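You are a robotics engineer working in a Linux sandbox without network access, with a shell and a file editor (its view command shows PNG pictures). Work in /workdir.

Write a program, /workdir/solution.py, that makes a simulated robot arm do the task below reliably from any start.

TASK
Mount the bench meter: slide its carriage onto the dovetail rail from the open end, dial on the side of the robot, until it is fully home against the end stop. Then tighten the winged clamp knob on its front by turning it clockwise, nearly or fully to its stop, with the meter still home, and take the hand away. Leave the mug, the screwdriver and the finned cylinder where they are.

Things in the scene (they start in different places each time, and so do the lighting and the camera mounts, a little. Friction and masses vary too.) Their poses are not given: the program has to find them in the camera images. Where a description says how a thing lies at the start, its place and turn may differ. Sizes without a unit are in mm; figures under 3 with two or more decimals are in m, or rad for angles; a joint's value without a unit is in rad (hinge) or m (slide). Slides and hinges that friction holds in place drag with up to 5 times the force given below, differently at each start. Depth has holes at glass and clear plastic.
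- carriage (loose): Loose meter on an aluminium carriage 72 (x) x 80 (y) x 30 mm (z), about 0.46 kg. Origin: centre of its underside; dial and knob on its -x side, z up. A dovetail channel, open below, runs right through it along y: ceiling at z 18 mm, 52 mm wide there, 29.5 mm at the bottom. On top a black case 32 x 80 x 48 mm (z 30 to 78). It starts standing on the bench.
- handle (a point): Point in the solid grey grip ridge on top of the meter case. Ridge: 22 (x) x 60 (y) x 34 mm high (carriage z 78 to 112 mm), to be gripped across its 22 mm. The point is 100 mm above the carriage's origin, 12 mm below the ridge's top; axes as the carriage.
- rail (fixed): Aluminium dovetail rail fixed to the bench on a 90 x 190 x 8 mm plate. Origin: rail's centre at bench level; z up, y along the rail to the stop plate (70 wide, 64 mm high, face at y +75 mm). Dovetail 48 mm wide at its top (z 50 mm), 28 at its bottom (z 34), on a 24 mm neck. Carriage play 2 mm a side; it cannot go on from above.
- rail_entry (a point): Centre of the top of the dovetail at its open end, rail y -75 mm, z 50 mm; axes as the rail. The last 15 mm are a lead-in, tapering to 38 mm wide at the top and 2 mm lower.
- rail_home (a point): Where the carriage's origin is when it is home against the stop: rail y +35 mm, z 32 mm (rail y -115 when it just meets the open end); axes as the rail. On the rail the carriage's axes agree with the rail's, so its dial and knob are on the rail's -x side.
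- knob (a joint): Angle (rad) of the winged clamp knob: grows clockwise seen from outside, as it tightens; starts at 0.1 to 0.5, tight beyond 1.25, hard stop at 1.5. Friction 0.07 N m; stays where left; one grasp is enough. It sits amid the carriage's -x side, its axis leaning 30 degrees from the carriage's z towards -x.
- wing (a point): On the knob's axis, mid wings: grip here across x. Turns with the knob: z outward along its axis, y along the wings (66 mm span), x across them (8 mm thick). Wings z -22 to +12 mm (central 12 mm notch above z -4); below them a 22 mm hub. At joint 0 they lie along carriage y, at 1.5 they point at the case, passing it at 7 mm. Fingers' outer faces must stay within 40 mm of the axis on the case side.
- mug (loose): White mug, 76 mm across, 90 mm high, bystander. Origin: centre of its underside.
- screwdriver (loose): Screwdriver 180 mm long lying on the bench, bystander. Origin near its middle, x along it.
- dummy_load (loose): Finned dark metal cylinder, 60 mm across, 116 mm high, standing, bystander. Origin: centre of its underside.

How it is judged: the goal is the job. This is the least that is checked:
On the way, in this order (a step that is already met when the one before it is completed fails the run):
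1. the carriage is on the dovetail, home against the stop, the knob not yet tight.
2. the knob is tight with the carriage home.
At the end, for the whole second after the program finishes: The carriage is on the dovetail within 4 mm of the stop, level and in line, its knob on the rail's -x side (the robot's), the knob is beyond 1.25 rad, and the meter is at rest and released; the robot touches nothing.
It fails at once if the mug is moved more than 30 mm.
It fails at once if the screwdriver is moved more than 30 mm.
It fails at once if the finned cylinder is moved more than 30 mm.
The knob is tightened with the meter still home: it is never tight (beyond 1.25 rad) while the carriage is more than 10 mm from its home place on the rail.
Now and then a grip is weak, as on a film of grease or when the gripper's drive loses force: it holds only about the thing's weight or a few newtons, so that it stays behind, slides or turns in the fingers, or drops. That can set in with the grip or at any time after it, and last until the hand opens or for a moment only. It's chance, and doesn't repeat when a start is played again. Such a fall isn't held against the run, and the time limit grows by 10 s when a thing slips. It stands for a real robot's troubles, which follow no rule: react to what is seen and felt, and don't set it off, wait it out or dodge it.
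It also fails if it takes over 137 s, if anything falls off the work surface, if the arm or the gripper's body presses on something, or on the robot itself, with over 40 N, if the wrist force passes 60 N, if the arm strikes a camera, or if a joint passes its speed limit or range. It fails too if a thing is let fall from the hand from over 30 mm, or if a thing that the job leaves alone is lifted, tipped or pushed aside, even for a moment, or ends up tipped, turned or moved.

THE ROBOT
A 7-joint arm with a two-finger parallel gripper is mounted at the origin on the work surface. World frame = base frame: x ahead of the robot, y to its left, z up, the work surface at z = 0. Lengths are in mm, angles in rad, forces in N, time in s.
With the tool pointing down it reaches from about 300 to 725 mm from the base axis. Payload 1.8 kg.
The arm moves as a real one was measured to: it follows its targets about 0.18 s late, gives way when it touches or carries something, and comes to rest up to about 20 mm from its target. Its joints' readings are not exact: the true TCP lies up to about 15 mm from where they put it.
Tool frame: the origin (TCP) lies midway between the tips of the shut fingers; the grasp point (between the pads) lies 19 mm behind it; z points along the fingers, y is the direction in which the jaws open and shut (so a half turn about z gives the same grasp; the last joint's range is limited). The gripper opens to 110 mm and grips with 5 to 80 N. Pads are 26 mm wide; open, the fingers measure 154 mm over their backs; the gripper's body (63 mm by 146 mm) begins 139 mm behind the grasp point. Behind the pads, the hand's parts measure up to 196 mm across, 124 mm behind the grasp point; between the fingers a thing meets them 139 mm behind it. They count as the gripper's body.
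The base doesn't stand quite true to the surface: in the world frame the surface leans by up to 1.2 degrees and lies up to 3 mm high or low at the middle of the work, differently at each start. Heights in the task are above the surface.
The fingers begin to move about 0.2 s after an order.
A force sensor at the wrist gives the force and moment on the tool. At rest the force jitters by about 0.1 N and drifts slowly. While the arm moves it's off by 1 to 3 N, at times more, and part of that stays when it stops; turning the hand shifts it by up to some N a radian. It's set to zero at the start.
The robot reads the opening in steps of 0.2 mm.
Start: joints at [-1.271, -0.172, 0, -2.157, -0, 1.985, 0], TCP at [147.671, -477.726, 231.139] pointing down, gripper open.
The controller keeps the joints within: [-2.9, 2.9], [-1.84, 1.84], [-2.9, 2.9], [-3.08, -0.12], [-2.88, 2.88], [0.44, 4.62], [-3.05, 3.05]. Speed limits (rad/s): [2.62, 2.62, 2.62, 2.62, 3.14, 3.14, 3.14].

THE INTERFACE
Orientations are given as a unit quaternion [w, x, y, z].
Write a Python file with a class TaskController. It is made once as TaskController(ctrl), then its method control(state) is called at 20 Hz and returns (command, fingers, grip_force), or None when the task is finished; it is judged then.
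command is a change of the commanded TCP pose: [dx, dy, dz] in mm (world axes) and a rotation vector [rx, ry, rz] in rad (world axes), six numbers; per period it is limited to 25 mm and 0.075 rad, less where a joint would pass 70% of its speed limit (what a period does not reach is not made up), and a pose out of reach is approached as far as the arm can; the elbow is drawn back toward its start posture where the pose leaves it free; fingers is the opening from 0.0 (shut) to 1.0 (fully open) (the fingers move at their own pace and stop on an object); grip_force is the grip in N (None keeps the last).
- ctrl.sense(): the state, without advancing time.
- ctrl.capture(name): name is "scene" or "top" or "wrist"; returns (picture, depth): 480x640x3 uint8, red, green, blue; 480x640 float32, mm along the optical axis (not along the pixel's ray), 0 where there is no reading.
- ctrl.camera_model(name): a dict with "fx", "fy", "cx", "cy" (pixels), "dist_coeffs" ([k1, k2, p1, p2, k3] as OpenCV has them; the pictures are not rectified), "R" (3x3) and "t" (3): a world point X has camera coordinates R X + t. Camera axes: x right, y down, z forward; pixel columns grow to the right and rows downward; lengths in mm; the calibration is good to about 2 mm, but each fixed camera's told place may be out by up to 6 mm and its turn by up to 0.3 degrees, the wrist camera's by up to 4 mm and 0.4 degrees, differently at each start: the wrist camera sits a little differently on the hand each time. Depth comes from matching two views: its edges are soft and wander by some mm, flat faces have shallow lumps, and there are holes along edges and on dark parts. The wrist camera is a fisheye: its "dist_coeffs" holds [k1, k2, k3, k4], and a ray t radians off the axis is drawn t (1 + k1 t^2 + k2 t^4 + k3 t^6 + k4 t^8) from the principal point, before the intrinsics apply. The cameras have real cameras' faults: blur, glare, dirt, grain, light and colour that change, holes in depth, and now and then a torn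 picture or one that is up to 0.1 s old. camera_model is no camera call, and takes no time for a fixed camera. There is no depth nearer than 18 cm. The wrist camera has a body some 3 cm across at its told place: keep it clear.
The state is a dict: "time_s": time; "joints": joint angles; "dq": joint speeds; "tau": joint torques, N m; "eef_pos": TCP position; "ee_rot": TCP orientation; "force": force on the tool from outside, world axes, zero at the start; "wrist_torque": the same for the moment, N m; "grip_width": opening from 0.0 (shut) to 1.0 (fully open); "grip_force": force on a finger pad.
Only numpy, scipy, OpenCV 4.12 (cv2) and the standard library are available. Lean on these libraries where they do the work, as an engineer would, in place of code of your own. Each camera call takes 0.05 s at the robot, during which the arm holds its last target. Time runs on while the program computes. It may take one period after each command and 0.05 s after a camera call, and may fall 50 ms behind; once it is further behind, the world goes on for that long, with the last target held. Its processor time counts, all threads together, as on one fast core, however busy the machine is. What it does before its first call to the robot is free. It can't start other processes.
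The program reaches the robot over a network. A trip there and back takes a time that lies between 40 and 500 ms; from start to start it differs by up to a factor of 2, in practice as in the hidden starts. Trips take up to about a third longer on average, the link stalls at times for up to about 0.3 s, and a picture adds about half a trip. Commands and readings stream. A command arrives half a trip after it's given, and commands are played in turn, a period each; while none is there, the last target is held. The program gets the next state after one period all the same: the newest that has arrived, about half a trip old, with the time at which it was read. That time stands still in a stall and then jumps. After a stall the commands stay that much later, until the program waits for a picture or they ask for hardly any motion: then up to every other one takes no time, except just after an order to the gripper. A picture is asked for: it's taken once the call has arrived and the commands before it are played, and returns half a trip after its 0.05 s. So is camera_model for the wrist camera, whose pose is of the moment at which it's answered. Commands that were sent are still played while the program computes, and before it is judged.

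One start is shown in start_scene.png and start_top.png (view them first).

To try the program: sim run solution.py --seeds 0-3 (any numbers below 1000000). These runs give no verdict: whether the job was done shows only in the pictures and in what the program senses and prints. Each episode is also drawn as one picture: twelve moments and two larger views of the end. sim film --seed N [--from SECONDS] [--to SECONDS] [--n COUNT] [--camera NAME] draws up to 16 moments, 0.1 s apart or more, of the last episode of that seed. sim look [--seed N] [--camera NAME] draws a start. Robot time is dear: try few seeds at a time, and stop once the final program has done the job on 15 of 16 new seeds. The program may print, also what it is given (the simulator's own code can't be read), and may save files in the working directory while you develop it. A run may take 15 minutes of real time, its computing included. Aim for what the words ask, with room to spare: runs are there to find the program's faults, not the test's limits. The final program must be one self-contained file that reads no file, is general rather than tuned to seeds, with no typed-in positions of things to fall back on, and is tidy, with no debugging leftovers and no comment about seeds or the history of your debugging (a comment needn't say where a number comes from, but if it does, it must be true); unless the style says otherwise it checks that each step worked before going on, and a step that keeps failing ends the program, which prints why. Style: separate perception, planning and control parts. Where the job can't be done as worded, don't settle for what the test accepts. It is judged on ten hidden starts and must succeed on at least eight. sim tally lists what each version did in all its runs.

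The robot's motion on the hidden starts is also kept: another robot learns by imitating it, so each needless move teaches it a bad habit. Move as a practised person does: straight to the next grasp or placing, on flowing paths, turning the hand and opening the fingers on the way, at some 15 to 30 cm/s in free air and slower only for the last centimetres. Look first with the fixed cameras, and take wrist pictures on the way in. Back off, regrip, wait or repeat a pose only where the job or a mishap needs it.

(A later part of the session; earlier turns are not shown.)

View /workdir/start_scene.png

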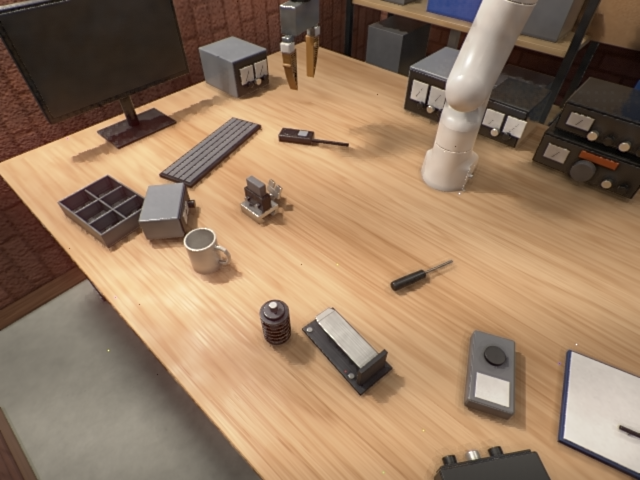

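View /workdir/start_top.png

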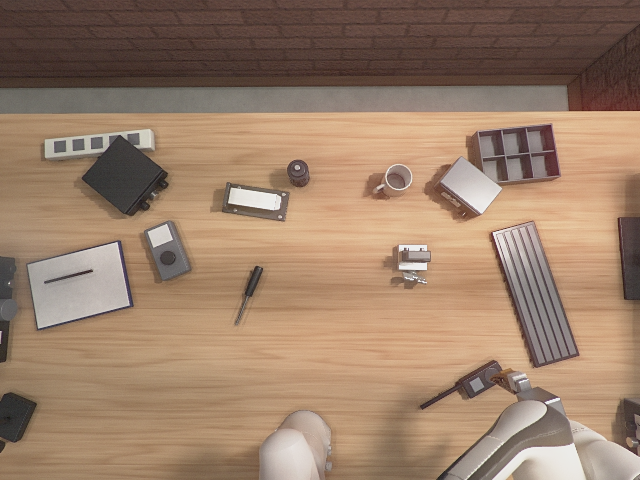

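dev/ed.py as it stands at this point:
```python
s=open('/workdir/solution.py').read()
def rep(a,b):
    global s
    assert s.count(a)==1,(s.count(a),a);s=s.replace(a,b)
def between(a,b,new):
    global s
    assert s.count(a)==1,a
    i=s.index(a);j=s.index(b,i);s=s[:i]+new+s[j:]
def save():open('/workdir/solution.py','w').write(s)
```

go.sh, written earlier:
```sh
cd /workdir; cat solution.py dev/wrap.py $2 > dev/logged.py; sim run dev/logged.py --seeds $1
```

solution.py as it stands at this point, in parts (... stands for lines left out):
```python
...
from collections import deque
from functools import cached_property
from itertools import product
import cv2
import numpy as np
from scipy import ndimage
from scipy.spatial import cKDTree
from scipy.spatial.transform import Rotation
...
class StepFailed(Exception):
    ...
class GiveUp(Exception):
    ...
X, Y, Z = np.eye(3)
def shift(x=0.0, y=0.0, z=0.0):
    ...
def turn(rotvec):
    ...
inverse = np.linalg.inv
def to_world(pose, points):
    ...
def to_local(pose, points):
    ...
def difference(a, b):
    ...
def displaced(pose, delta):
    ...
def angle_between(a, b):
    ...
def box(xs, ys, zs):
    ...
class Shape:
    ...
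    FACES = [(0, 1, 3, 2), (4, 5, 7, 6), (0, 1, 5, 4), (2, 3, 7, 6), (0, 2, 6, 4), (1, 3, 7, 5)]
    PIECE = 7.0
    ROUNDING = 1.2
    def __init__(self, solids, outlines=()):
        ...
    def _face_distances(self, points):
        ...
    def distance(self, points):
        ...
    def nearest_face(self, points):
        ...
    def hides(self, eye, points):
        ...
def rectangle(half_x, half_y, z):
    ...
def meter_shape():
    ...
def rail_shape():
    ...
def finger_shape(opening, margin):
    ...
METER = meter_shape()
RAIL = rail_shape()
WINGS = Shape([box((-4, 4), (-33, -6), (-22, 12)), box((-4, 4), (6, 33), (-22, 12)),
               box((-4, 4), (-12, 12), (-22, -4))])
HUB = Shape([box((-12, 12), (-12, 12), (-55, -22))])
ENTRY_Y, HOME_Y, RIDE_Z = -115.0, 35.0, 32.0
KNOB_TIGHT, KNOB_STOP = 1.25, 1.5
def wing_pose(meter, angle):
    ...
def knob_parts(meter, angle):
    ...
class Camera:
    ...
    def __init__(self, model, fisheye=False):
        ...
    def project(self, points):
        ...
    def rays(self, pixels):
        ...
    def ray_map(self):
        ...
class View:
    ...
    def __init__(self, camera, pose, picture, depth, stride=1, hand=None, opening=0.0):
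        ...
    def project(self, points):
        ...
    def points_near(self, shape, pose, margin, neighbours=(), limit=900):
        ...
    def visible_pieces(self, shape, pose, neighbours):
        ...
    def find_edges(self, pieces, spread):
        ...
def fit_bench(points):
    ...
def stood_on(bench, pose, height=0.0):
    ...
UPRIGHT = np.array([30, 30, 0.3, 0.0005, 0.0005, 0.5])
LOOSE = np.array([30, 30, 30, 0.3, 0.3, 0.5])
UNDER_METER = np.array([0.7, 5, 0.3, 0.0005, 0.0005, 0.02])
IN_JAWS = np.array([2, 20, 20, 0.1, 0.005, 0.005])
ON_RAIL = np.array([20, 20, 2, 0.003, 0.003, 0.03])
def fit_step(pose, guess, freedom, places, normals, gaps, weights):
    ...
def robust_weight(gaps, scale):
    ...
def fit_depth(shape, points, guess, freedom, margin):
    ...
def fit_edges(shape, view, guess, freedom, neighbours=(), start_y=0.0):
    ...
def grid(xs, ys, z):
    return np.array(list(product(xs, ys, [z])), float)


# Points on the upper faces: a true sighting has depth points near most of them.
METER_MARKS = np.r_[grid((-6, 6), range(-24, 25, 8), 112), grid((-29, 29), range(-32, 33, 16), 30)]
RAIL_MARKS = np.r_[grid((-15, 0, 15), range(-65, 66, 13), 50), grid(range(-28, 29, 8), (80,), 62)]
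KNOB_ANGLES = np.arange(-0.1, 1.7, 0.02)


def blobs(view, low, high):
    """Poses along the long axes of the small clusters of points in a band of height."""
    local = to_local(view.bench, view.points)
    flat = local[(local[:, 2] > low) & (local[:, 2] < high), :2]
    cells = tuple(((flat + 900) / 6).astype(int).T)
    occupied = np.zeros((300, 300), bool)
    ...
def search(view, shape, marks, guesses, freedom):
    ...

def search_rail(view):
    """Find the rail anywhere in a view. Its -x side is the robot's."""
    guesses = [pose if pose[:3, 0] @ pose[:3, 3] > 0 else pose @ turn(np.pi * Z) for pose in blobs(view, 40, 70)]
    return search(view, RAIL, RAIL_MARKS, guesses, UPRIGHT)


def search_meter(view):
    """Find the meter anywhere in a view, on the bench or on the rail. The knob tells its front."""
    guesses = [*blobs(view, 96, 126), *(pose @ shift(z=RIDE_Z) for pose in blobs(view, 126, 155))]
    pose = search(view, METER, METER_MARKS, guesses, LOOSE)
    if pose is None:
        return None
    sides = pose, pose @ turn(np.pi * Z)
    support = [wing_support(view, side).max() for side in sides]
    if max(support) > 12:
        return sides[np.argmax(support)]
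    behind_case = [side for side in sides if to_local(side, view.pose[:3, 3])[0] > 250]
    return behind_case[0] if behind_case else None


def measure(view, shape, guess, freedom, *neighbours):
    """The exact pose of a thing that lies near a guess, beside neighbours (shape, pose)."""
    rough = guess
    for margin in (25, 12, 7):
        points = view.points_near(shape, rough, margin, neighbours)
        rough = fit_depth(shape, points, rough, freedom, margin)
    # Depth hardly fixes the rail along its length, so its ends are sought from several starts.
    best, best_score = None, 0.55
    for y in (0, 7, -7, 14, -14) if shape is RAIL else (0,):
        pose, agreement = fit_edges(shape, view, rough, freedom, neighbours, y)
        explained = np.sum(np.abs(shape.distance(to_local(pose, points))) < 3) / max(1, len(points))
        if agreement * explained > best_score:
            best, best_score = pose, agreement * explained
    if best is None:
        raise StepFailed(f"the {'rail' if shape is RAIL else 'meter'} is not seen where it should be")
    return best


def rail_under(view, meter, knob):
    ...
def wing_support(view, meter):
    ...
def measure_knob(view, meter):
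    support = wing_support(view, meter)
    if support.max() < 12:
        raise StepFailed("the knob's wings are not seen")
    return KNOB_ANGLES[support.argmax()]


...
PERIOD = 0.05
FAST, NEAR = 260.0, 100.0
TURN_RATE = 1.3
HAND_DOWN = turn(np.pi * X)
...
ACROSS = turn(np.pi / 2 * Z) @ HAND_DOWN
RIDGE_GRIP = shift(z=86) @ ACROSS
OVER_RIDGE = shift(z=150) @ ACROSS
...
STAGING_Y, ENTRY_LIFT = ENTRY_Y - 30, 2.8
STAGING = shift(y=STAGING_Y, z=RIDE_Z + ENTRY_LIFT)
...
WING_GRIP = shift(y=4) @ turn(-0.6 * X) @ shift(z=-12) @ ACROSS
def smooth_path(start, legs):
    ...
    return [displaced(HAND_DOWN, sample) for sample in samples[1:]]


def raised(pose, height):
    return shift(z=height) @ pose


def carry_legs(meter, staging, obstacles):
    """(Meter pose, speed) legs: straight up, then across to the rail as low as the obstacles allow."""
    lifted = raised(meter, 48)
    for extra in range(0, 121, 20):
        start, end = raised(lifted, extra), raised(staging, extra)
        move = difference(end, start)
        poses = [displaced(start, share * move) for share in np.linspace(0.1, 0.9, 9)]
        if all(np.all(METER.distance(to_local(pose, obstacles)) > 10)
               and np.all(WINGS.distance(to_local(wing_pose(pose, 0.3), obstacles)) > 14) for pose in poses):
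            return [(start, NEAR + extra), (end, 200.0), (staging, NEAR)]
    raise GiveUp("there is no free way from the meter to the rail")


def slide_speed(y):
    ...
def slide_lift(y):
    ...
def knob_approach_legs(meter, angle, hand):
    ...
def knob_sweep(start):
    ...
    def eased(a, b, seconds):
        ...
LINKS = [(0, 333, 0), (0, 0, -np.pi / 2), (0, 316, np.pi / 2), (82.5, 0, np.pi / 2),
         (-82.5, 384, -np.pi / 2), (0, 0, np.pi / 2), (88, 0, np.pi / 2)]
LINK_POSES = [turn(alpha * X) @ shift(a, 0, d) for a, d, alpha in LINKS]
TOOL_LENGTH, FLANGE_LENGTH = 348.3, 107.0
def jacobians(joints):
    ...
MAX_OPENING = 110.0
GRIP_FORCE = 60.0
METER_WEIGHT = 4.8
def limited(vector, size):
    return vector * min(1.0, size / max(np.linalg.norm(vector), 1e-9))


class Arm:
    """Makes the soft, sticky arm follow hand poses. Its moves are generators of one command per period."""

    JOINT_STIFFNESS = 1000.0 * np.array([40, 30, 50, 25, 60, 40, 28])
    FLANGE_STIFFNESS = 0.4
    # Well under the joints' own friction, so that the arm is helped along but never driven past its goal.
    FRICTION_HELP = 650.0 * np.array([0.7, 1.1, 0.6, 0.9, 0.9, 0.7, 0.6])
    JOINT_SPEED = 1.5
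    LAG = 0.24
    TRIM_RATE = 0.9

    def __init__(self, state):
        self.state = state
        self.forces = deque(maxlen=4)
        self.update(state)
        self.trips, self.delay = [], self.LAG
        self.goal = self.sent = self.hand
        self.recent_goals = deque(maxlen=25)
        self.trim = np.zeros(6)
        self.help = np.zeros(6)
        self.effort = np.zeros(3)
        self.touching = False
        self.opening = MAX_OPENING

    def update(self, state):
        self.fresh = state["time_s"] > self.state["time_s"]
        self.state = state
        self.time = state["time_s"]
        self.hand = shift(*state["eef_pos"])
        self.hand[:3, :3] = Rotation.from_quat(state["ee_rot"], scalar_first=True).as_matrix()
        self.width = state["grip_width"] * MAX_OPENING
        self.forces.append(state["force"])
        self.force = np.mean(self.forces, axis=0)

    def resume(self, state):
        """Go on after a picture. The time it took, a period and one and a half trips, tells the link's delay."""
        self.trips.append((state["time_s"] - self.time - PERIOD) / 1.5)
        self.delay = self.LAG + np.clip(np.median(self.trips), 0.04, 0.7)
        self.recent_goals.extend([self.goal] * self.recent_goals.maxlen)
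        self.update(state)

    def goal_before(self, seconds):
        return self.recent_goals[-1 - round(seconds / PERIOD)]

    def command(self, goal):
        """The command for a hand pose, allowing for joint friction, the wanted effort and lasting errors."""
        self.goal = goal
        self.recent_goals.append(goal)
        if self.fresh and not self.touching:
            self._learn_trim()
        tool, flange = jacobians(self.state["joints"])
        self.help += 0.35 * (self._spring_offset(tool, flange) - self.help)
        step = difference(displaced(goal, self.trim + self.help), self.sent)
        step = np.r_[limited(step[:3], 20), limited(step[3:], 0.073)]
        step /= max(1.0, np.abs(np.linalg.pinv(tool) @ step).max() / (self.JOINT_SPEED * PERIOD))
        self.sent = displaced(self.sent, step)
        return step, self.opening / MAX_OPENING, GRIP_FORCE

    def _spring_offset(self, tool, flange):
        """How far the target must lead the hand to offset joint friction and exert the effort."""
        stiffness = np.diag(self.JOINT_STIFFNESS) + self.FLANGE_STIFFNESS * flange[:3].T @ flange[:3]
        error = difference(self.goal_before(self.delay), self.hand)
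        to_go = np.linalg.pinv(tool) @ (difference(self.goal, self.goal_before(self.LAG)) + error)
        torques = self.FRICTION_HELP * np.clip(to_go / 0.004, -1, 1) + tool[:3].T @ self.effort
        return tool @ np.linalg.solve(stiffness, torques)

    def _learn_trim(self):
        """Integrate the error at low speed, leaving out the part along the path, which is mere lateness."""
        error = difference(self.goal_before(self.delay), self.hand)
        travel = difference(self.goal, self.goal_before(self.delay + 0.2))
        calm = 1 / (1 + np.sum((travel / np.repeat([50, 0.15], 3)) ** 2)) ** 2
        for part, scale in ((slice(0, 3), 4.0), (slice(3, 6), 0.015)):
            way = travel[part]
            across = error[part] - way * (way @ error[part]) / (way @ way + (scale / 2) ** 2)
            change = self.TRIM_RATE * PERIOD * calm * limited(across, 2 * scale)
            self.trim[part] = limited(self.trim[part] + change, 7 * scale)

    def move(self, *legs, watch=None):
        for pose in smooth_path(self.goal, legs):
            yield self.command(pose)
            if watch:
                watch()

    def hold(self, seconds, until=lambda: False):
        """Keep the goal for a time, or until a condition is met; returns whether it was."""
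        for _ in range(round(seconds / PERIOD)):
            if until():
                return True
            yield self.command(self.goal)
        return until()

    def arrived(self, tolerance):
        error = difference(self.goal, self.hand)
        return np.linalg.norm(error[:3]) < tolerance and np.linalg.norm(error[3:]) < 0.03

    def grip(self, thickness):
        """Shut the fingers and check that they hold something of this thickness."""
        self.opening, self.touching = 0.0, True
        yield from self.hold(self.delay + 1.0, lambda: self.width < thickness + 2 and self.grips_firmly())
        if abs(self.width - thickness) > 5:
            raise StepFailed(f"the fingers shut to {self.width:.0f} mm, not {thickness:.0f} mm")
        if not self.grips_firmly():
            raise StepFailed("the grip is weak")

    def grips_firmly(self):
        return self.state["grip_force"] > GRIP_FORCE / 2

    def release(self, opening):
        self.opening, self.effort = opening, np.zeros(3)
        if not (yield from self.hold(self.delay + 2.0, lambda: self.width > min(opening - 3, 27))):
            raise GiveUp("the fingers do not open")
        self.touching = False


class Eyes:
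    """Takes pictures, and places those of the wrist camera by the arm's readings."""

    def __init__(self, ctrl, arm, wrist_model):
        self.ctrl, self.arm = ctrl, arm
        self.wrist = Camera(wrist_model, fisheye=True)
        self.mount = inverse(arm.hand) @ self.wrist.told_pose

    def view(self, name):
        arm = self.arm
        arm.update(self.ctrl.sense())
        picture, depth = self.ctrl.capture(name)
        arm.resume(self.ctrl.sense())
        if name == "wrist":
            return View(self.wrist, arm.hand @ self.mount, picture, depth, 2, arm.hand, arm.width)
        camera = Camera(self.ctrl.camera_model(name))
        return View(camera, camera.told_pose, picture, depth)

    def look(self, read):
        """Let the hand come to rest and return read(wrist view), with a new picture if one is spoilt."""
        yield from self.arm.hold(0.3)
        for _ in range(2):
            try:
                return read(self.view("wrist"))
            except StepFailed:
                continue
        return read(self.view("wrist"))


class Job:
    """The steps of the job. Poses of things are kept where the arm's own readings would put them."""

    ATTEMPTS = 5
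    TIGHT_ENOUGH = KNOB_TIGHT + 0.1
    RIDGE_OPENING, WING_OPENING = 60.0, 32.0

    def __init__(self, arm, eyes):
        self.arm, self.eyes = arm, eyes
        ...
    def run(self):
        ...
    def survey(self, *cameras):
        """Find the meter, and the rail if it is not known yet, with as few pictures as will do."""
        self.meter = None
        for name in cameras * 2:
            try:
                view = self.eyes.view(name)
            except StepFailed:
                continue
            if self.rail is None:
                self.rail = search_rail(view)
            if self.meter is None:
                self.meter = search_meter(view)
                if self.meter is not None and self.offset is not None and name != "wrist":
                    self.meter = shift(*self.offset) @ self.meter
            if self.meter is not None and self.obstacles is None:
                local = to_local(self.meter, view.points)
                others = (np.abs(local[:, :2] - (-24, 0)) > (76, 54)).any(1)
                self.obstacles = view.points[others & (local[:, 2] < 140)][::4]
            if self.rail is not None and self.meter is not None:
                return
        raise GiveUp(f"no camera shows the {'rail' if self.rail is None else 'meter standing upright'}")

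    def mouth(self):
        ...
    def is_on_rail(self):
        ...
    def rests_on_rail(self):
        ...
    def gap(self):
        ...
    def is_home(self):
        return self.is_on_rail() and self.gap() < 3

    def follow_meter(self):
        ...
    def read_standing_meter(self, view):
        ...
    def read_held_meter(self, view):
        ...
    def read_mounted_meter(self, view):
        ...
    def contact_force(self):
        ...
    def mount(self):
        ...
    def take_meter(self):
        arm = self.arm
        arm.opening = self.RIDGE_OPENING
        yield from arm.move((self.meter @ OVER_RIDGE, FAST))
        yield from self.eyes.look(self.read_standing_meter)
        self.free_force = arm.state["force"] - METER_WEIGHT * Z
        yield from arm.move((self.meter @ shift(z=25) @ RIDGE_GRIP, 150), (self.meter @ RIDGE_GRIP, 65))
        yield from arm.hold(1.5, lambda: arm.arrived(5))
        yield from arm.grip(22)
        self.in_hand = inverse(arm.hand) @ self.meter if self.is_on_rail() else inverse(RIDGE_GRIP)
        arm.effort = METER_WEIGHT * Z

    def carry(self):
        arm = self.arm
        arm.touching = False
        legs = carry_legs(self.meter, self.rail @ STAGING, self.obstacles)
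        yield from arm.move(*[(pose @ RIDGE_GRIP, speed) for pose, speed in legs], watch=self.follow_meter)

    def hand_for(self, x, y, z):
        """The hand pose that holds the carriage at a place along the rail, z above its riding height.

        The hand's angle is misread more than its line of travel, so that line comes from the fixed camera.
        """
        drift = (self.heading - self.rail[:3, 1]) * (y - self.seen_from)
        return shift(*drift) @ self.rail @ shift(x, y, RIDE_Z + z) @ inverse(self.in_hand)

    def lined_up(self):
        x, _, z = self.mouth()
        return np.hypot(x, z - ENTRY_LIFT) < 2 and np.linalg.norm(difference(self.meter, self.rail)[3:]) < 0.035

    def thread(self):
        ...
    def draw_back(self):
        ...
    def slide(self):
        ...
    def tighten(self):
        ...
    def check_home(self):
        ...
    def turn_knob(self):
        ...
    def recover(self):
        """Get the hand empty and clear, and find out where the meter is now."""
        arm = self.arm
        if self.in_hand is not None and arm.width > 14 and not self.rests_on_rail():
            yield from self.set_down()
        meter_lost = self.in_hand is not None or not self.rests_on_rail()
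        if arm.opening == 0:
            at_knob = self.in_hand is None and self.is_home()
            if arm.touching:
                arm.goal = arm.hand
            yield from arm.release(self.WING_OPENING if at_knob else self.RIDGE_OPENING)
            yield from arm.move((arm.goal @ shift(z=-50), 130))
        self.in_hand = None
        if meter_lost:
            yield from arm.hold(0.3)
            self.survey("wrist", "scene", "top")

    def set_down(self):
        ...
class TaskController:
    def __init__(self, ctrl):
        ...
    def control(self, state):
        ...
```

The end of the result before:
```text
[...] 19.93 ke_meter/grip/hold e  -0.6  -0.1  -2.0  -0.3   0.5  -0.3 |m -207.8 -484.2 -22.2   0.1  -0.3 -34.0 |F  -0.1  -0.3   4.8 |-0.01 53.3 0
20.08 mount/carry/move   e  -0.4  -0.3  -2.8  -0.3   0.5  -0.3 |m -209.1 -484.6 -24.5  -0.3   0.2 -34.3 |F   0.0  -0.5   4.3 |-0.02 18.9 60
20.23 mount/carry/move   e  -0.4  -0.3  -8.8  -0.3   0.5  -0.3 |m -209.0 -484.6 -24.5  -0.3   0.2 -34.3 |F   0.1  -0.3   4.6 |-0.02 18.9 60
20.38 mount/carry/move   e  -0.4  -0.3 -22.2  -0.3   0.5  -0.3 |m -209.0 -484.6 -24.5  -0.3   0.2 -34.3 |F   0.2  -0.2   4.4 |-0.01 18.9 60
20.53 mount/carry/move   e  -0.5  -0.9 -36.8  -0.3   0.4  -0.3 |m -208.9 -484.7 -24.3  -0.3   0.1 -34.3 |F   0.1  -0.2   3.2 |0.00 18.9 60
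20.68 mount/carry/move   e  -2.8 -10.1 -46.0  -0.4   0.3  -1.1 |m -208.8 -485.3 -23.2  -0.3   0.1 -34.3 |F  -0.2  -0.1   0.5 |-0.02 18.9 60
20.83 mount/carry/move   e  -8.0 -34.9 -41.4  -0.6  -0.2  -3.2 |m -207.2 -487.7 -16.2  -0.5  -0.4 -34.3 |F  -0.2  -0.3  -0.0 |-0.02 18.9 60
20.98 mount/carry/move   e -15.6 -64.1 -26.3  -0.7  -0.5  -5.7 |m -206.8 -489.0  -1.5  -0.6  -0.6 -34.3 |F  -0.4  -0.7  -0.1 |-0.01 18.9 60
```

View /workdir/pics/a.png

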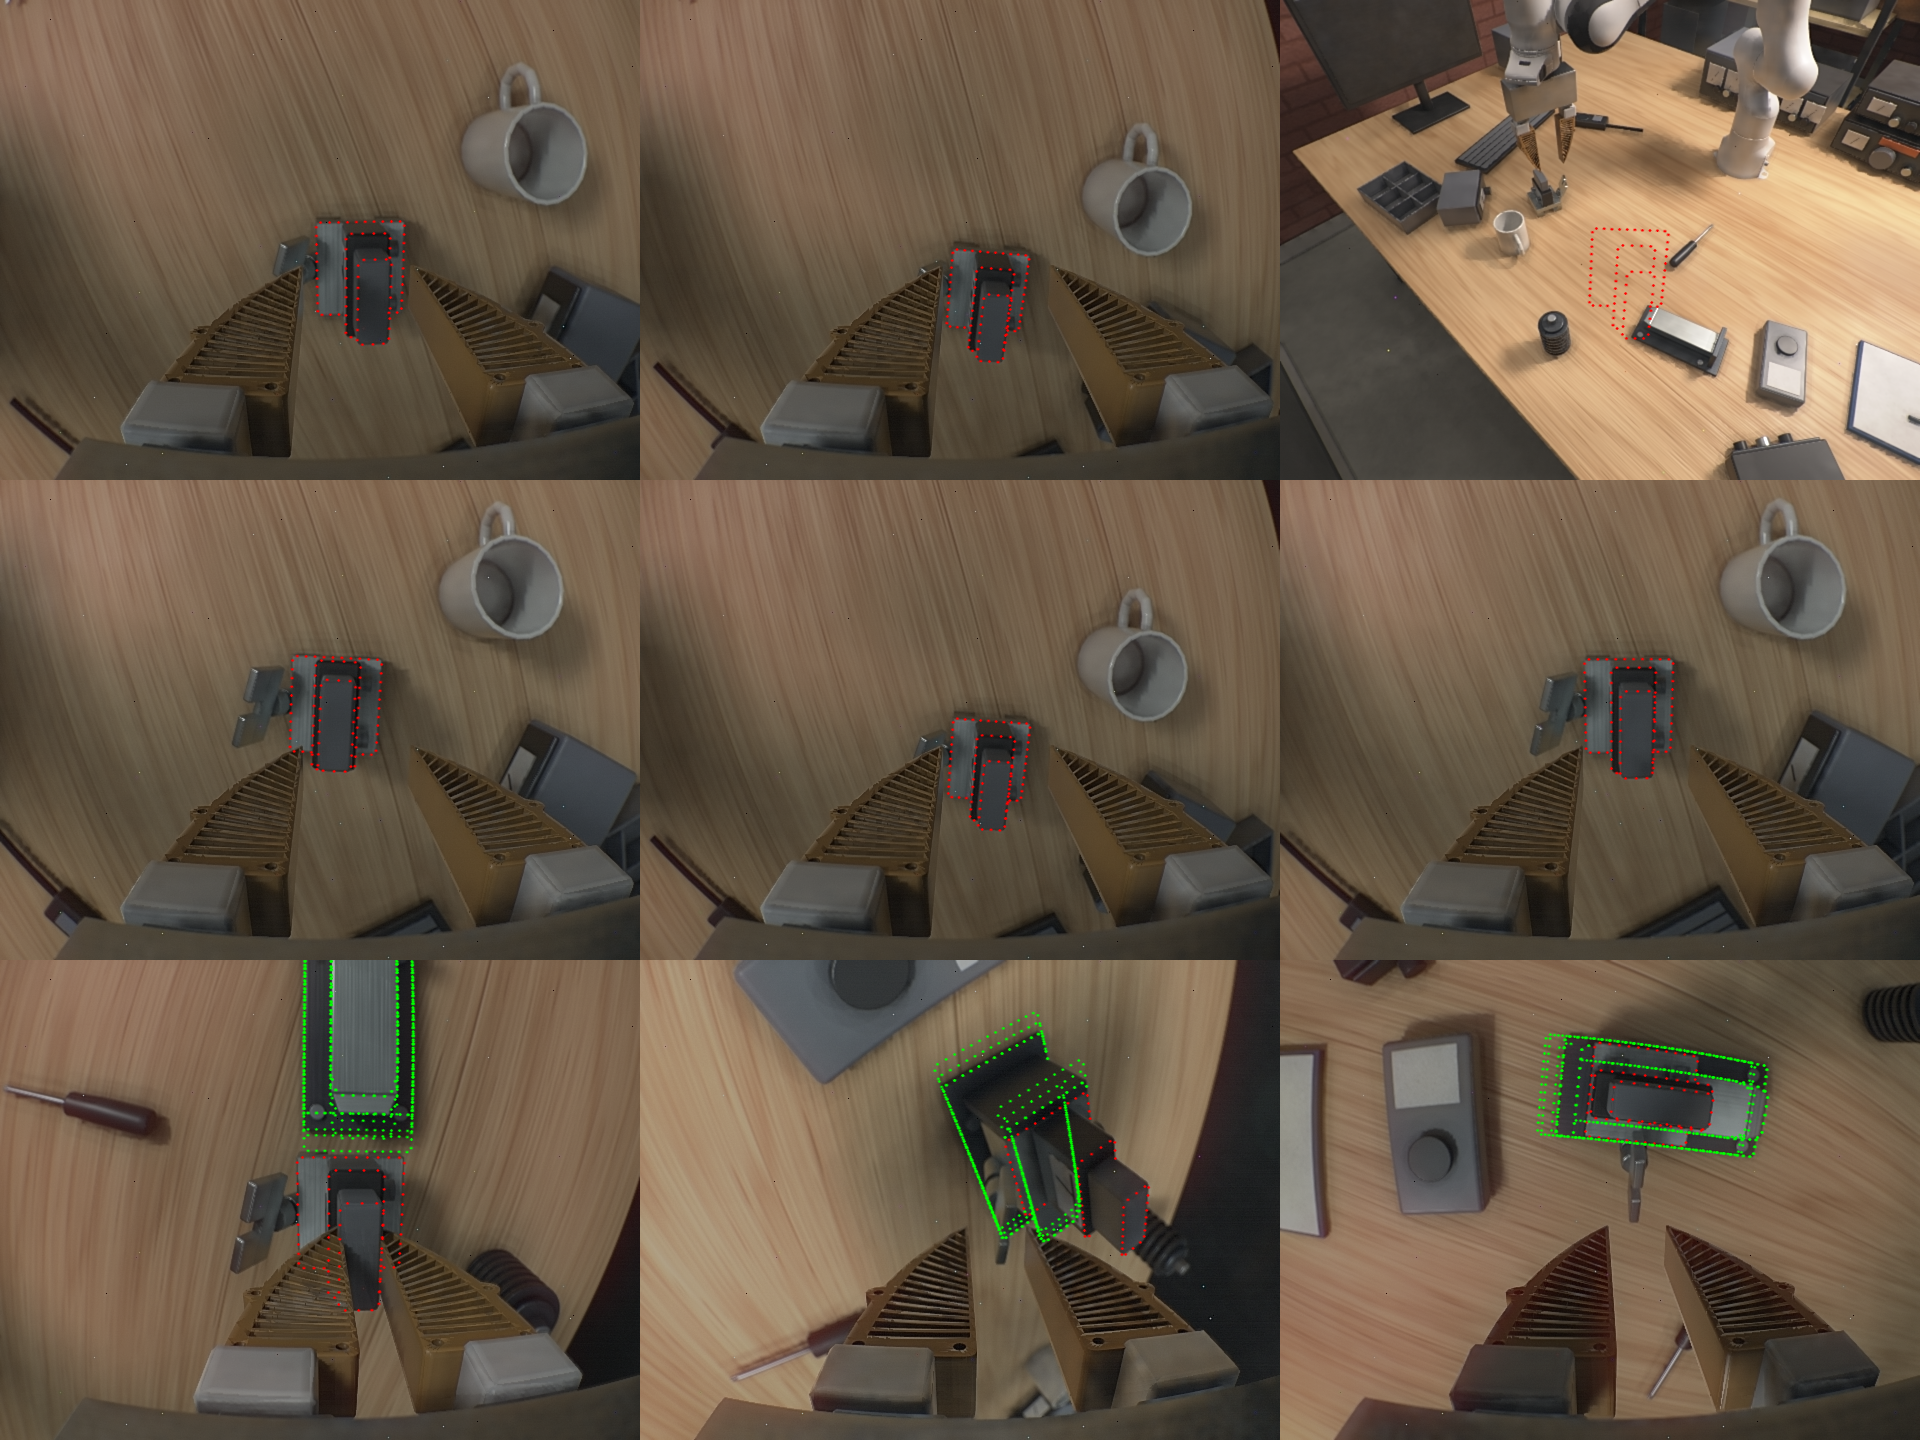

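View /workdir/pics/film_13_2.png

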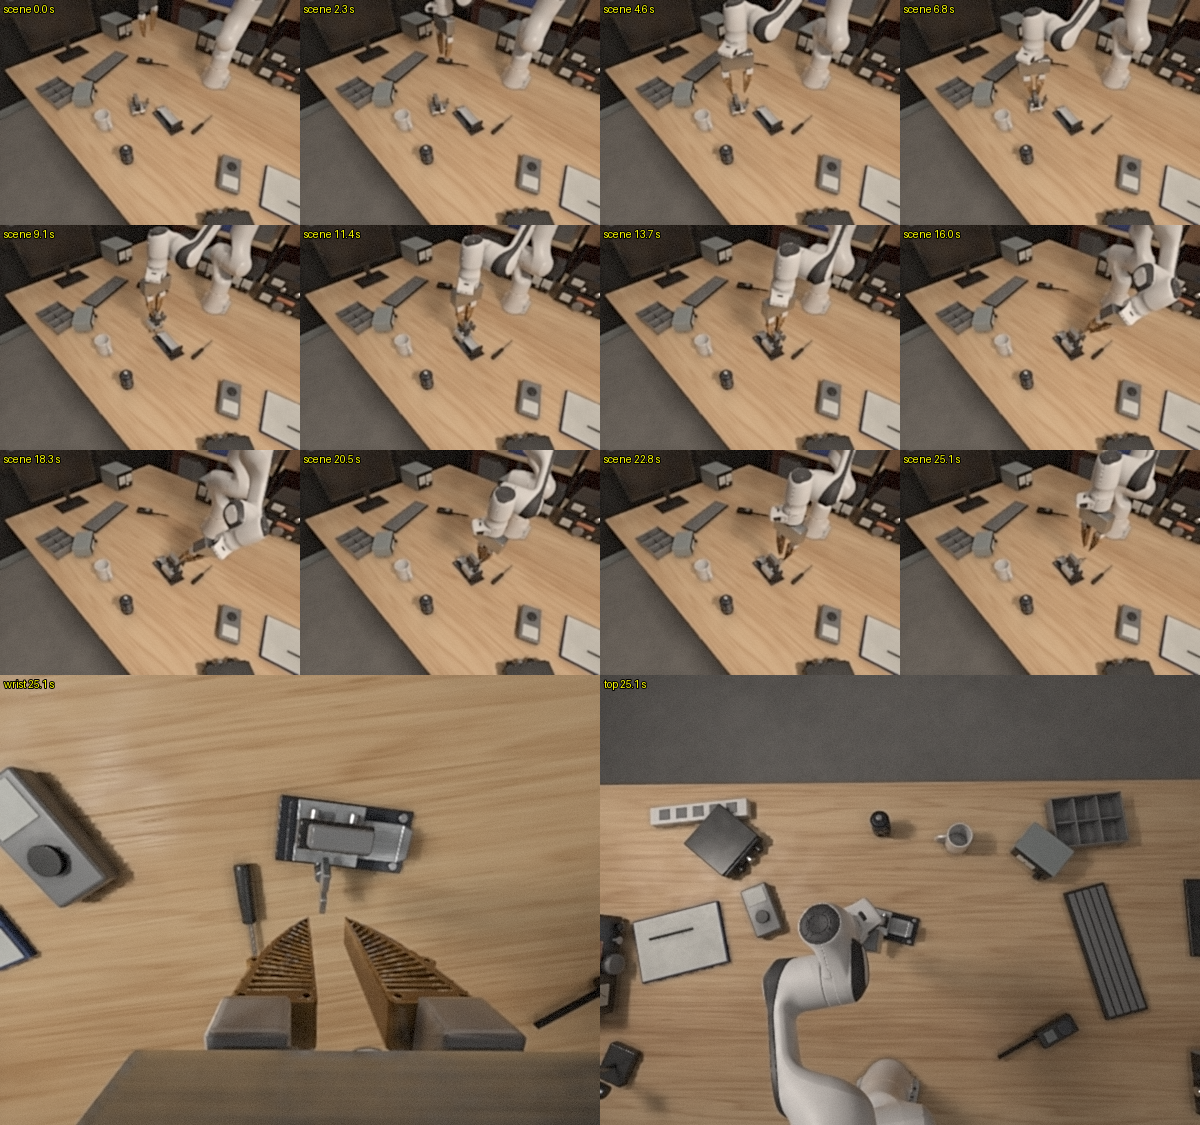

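```bash
cd /workdir; python3 - <<'E'
import sys;sys.path.insert(0,'dev')
from ed import *
rep('''        return self.state["grip_force"] > GRIP_FORCE / 2''','''        return max(self.pad_forces) > 0.8 * GRIP_FORCE''')
rep("        self.forces = deque(maxlen=4)\n","        self.forces, self.pad_forces = deque(maxlen=4), deque(maxlen=2)\n")
rep('''        self.forces.append(state["force"])
''','''        self.pad_forces.append(state["grip_force"])
        self.forces.append(state["force"])
''')
between("    def carry(self):","    def hand_for",'''    def carry(self):
        arm, start = self.arm, self.arm.goal
        arm.touching = False
        legs = carry_legs(start @ self.in_hand, self.rail @ STAGING, self.obstacles)
        for pose in smooth_path(start, [(meter @ RIDGE_GRIP, speed) for meter, speed in legs]):
            yield arm.command(pose)
            self.follow_meter()
            if not arm.grips_firmly() and np.linalg.norm(difference(pose, start)[:3]) < 20:
                yield from arm.move((start, NEAR))
                self.in_hand = None
                raise StepFailed("the grip is too weak to lift the meter")

''')
rep("def carry_legs",'''def within_wrist_range(hand):
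    """A downward hand pose, turned back as far as the last joint needs; the jaws then turn the meter to suit."""
    twist = np.arctan2(hand[1, 0], hand[0, 0]) - np.arctan2(hand[1, 3], hand[0, 3])
    excess = twist - np.clip(twist, -2.93, 2.93)
    if abs(excess) > 0.5:
        raise GiveUp("the meter is turned beyond the range of the wrist")
    return displaced(hand, np.r_[0, 0, 0, -excess * Z])


def carry_legs''')
rep("arm.move((self.meter @ OVER_RIDGE, FAST))","arm.move((within_wrist_range(self.meter @ OVER_RIDGE), FAST))")
rep("        yield from arm.move((self.meter @ shift(z=25) @ RIDGE_GRIP, 150), (self.meter @ RIDGE_GRIP, 65))\n","        on_ridge = within_wrist_range(self.meter @ RIDGE_GRIP)\n        yield from arm.move((on_ridge @ shift(z=-25), 150), (on_ridge, 65))\n")
between("def search_meter","def measure(",'''def search_meter(view, last_seen):
    """Find the meter anywhere in a view, on the bench or on the rail.

    The knob tells its front. If that is hidden, it faces as it was last seen, or else away from the camera.
    """
    guesses = [*blobs(view, 96, 126), *(pose @ shift(z=RIDE_Z) for pose in blobs(view, 126, 155))]
    pose = search(view, METER, METER_MARKS, guesses, LOOSE)
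    if pose is None:
        return None
    sides = pose, pose @ turn(np.pi * Z)
    support = [wing_support(view, side).max() for side in sides]
    if max(support) > MIN_WING_SUPPORT:
        return sides[np.argmax(support)]
    if last_seen is not None:
        return max(sides, key=lambda side: side[:3, 0] @ last_seen[:3, 0])
    return next((side for side in sides if to_local(side, view.pose[:3, 3])[0] > 250), None)


''')
rep("support.max() < 12","support.max() < MIN_WING_SUPPORT")
rep("1.7, 0.02)\n","1.7, 0.02)\nMIN_WING_SUPPORT = 12\n")
rep("        self.meter = None\n        for name","        last_seen, self.meter = self.meter, None\n        for name")
rep("search_meter(view)\n","search_meter(view, last_seen)\n")
rep("        return self.is_on_rail() and self.gap() < 3\n",'''        """Whether the meter is at the stop, as exactly as can be told from where the rail was last measured."""
        return self.is_on_rail() and self.gap() < (3 if self.seen_from == HOME_Y else 8)
''')
rep("ATTEMPTS = 5","ATTEMPTS = 7")
rep("shift(z=-50), 130","shift(z=-60), 150")
save()
E
cat > dev/f1.py <<'E'
_S={}
def _fault(s,ph,r):
    j=s.job;k=int(abs(_L['top']['t'][0])*1000)
    def once(name,cond,n):
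        if name not in _S and cond:_S[name]=n;print('   inject',name,round(s.arm.time,1))
        if _S.get(name,0)>0:_S[name]-=1;return True
    gy=(inverse(j.rail)@s.arm.goal@j.in_hand)[1,3] if j.in_hand is not None else -999
    drop=(r[0],.25,r[2])
    if k==66841:
        if once('drop in carry','carry' in ph and (inverse(j.rail)@s.arm.goal)[1,3]>-175,6):return drop
        if once('weak knob','turn_knob' in ph,70) and 'turn_knob' in ph:return r[0],r[1],5.
    if k==34078 and once('drop at entry 10','slide' in ph and gy>-106,6):return drop
    if k==72452:
        if 'aim' not in _S and 'slide' in ph:_S['aim']=0;j.rail=shift(z=-8)@j.rail;print('   inject aim')
        if 'draw_back' in ph:_S['db']=0
        if once('drop at entry 35','db' in _S and 'slide' in ph and gy>-88,6):return drop
    if k==79308:
        if 'release' in ph and 'weak' in _S:_S['weak']=0
        if once('weak','carry' in ph and gy>-250,400):return r[0],r[1],5.
    return r
E
bash dev/go.sh 0-3 dev/f1.py
```

```text
seed 0: ran (43.43 s, 0.6 s of it while the program computed)
  peaks (forces smoothed over 0.04 s; joint_speed as a share of its limit): {'wrist_N': 12.7, 'joint_speed': 0.44}
  printed:
    log 66841
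     4.9 stan rel [ -39.7 -198.8   -6.3   -0.1    0.2   55.5] knob 0.3 m1.00 
       inject drop in carry 7.8
     9.3 held rel [ -13.1 -166.5   40.9   -0.3   -1.1   22.4] knob 0.3 r0.97 r0.90 r0.95 r0.90 r0.74 m0.66 grip [0. 0. 0. 0. 0. 0.] rail [645.6  91.1 -17.2]
     9.9 held rel [ -13.1 -166.5   40.9   -0.3   -1.1   22.4] knob 0.3 r0.99 r0.88 r0.91 r0.90 r0.79 m0.54 grip [0. 0. 0. 0. 0. 0.] rail [645.6  91.1 -17.2]
     10.6 held rel [ -13.1 -166.5   40.9   -0.3   -1.1   22.4] knob 0.3 r0.99 r0.90 r0.93 r0.90 r0.80 m0.71 grip [0. 0. 0. 0. 0. 0.] rail [645.6  91.1 -17.2]
    At 10.6 s the meter is not seen where it should be.
     14.8 stan rel [  12.7 -164.2   -6.7    0.1   -0.6   43.1] knob 0.3 m1.00 
     19.1 held rel [   2.3 -143.4   43.6   -0.7   -0.4   -0.1] knob 0.3 r0.99 r0.84 r0.90 r0.83 r0.83 m1.00 grip [ 1.8  1.5 -4.8  0.1 -0.3 -0. ] rail [646.3  90.8 -16.5]
     27.7 moun rel [ 1.4 34.2 30.8 -0.1  0.2 -0.8] knob 0.36 m0.77 r0.77 r0.73 r0.49 r0.40 
       inject weak knob 29.8
    At 31.5 s the knob slipped in the fingers.
     35.1 moun rel [ 0.2 32.2 31.1  0.2  0.1 -2.5] knob 0.84 m0.87 r0.76 r0.84 r0.40 r0.46 
     41.9 moun rel [ 1.4 35.3 31.9 -0.1 -0.1 -0.6] knob 1.48 m1.00 r0.92 r0.91 r0.68 r0.68 
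    Done: the meter is home and the knob is at 1.48 rad.
seed 1: ran (36.79 s, 0.43 s of it while the program computed)
  peaks (forces smoothed over 0.04 s; joint_speed as a share of its limit): {'wrist_N': 13.65, 'joint_speed': 0.38}
  printed:
    log 79308
     4.0 stan rel [-218.9 -474.2  -22.6   -0.1    0.1  -35.4] knob 0.3 m0.97 
       inject weak 7.9
     9.6 held rel [ -10.4 -144.2   47.2   -0.3   -0.     0.5] knob 0.3 r1.00 r1.00 r0.92 r0.93 r0.82 m0.94 grip [ 4.1 -1.9 -3.4 -0.6 -0.3 -0.1] rail [624.2 191.1  15.4]
    At 9.6 s the meter is slipping in the fingers.
     15.9 stan rel [   2.4 -146.2   -0.5    0.2   -0.9   -1.1] knob 0.3 m1.00 
     19.6 held rel [   0.5 -145.4   38.8   -0.5   -1.    -0.6] knob 0.3 r0.98 r0.85 r0.93 r0.90 r0.81 m0.87 grip [ 2.4 -1.9 -3.4 -0.4 -0.3 -0. ] rail [622.4 194.7  15.7]
     28.2 moun rel [-0.1 34.2 32.   0.   0.  -0.6] knob 0.32 m0.85 r0.80 r0.82 r0.63 r0.56 
     35.3 moun rel [ 2.2 35.7 32.2 -0.  -0.1 -0.3] knob 1.46 m0.99 r0.98 r0.98 r0.77 r0.76 
    Done: the meter is home and the knob is at 1.46 rad.
seed 2: ran (38.19 s, 0.35 s of it while the program computed)
  peaks (forces smoothed over 0.04 s; joint_speed as a share of its limit): {'wrist_N': 12.6, 'joint_speed': 0.39}
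  printed:
    log 34078
     3.9 stan rel [ 111.4 -153.5   -5.2   -0.3   -1.2  -15.6] knob 0.3 m0.88 
    At 6.6 s the grip is too weak to lift the meter.
     10.0 stan rel [ 118.6 -153.6   -5.9   -0.2   -1.2  -15.6] knob 0.3 m0.98 
     14.1 held rel [   1.9 -146.5   42.8    0.9   -0.1   -0.7] knob 0.3 r0.99 r0.90 r0.90 r0.90 r0.86 m0.93 grip [ 1.6  1.7 -2.7 -0.1  1.3 -0. ] rail [479.6 -13.8 -13.8]
       inject drop at entry 10 16.0
    At 16.9 s the meter slipped out of the fingers.
     21.2 stan rel [ -3.  -99.7  13.2  25.2   0.1  -0.3] knob 0.3 m0.96 
     29.7 moun rel [-0.  34.7 31.3 -0.   0.1 -0.7] knob 0.22 m0.93 r1.00 r0.81 r0.79 r0.49 
     36.7 moun rel [ 1.  36.  32.4 -0.   0.  -1.9] knob 1.42 m0.98 r0.93 r0.93 r0.78 r0.77 
    Done: the meter is home and the knob is at 1.42 rad.
seed 3: ran (62.98 s, 0.54 s of it while the program computed)
  peaks (forces smoothed over 0.04 s; joint_speed as a share of its limit): {'wrist_N': 16.25, 'joint_speed': 0.41}
  printed:
    log 72452
     4.0 stan rel [-123.2 -216.9   -8.7    0.1    0.   -27.6] knob 0.3 m0.93 
     8.4 held rel [   1.2 -141.    38.    -1.    -0.2   -0.8] knob 0.3 r1.00 r0.92 r0.93 r0.93 r0.87 m0.98 grip [ 2.5  0.7 -2.8 -0.2 -1.   0.2] rail [610.8  19.3   2.9]
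       inject aim
    At 12.9 s the carriage caught on the rail's end.
     16.6 held rel [  -3.3 -202.7   39.3  -30.8    0.    -0.6] knob 0.3 r1.00 r0.91 r0.94 r0.91 r0.78 m1.00 grip [ -7.2   1.   -3.9  -0.  -31.5   0.1] rail [611.2  22.3   3. ]
    At 16.6 s the meter is slipping in the fingers.
     24.1 stan rel [   5.1 -148.4   -0.4   -0.4   -0.6   -0.7] knob 0.3 m1.00 
     28.0 held rel [   5.4 -141.    38.1   -0.3   -0.5   -0.3] knob 0.3 r0.98 r0.91 r0.93 r0.92 r0.87 m0.98 grip [ 5.4  0.6  0.2  0.1  0.  -0.1] rail [611.   21.6   3. ]
       inject drop at entry 35 30.0
    At 33.1 s the fingers slid along the ridge.
     41.8 stan rel [   5.5 -172.9    0.1   -0.2   -0.4   -1.3] knob 0.3 m0.90 
     45.7 held rel [   2.  -140.7   33.2   -0.1    0.4    1. ] knob 0.3 r0.99 r0.92 r0.91 r0.92 r0.86 m1.00 grip [ 2.1  0.8 -0.2  0.2 -0.6  0. ] rail [610.9  21.6   3.1]
     54.2 moun rel [-1.3 34.7 31.2 -0.2  0.1 -0.9] knob 0.4 m0.85 r0.98 r0.95 r0.69 r0.49 
     61.5 moun rel [ 2.3 35.3 31.9 -0.1  0.2 -0.4] knob 1.48 m0.96 r0.90 r0.88 r0.70 r0.67 
    Done: the meter is home and the knob is at 1.48 rad.
seed 0 drawn, picture: /workdir/pics/film_17_0.png
seed 1 drawn, picture: /workdir/pics/film_17_1.png
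seed 2 drawn, picture: /workdir/pics/film_17_2.png
seed 3 drawn, picture: /workdir/pics/film_17_3.png
4 run
```

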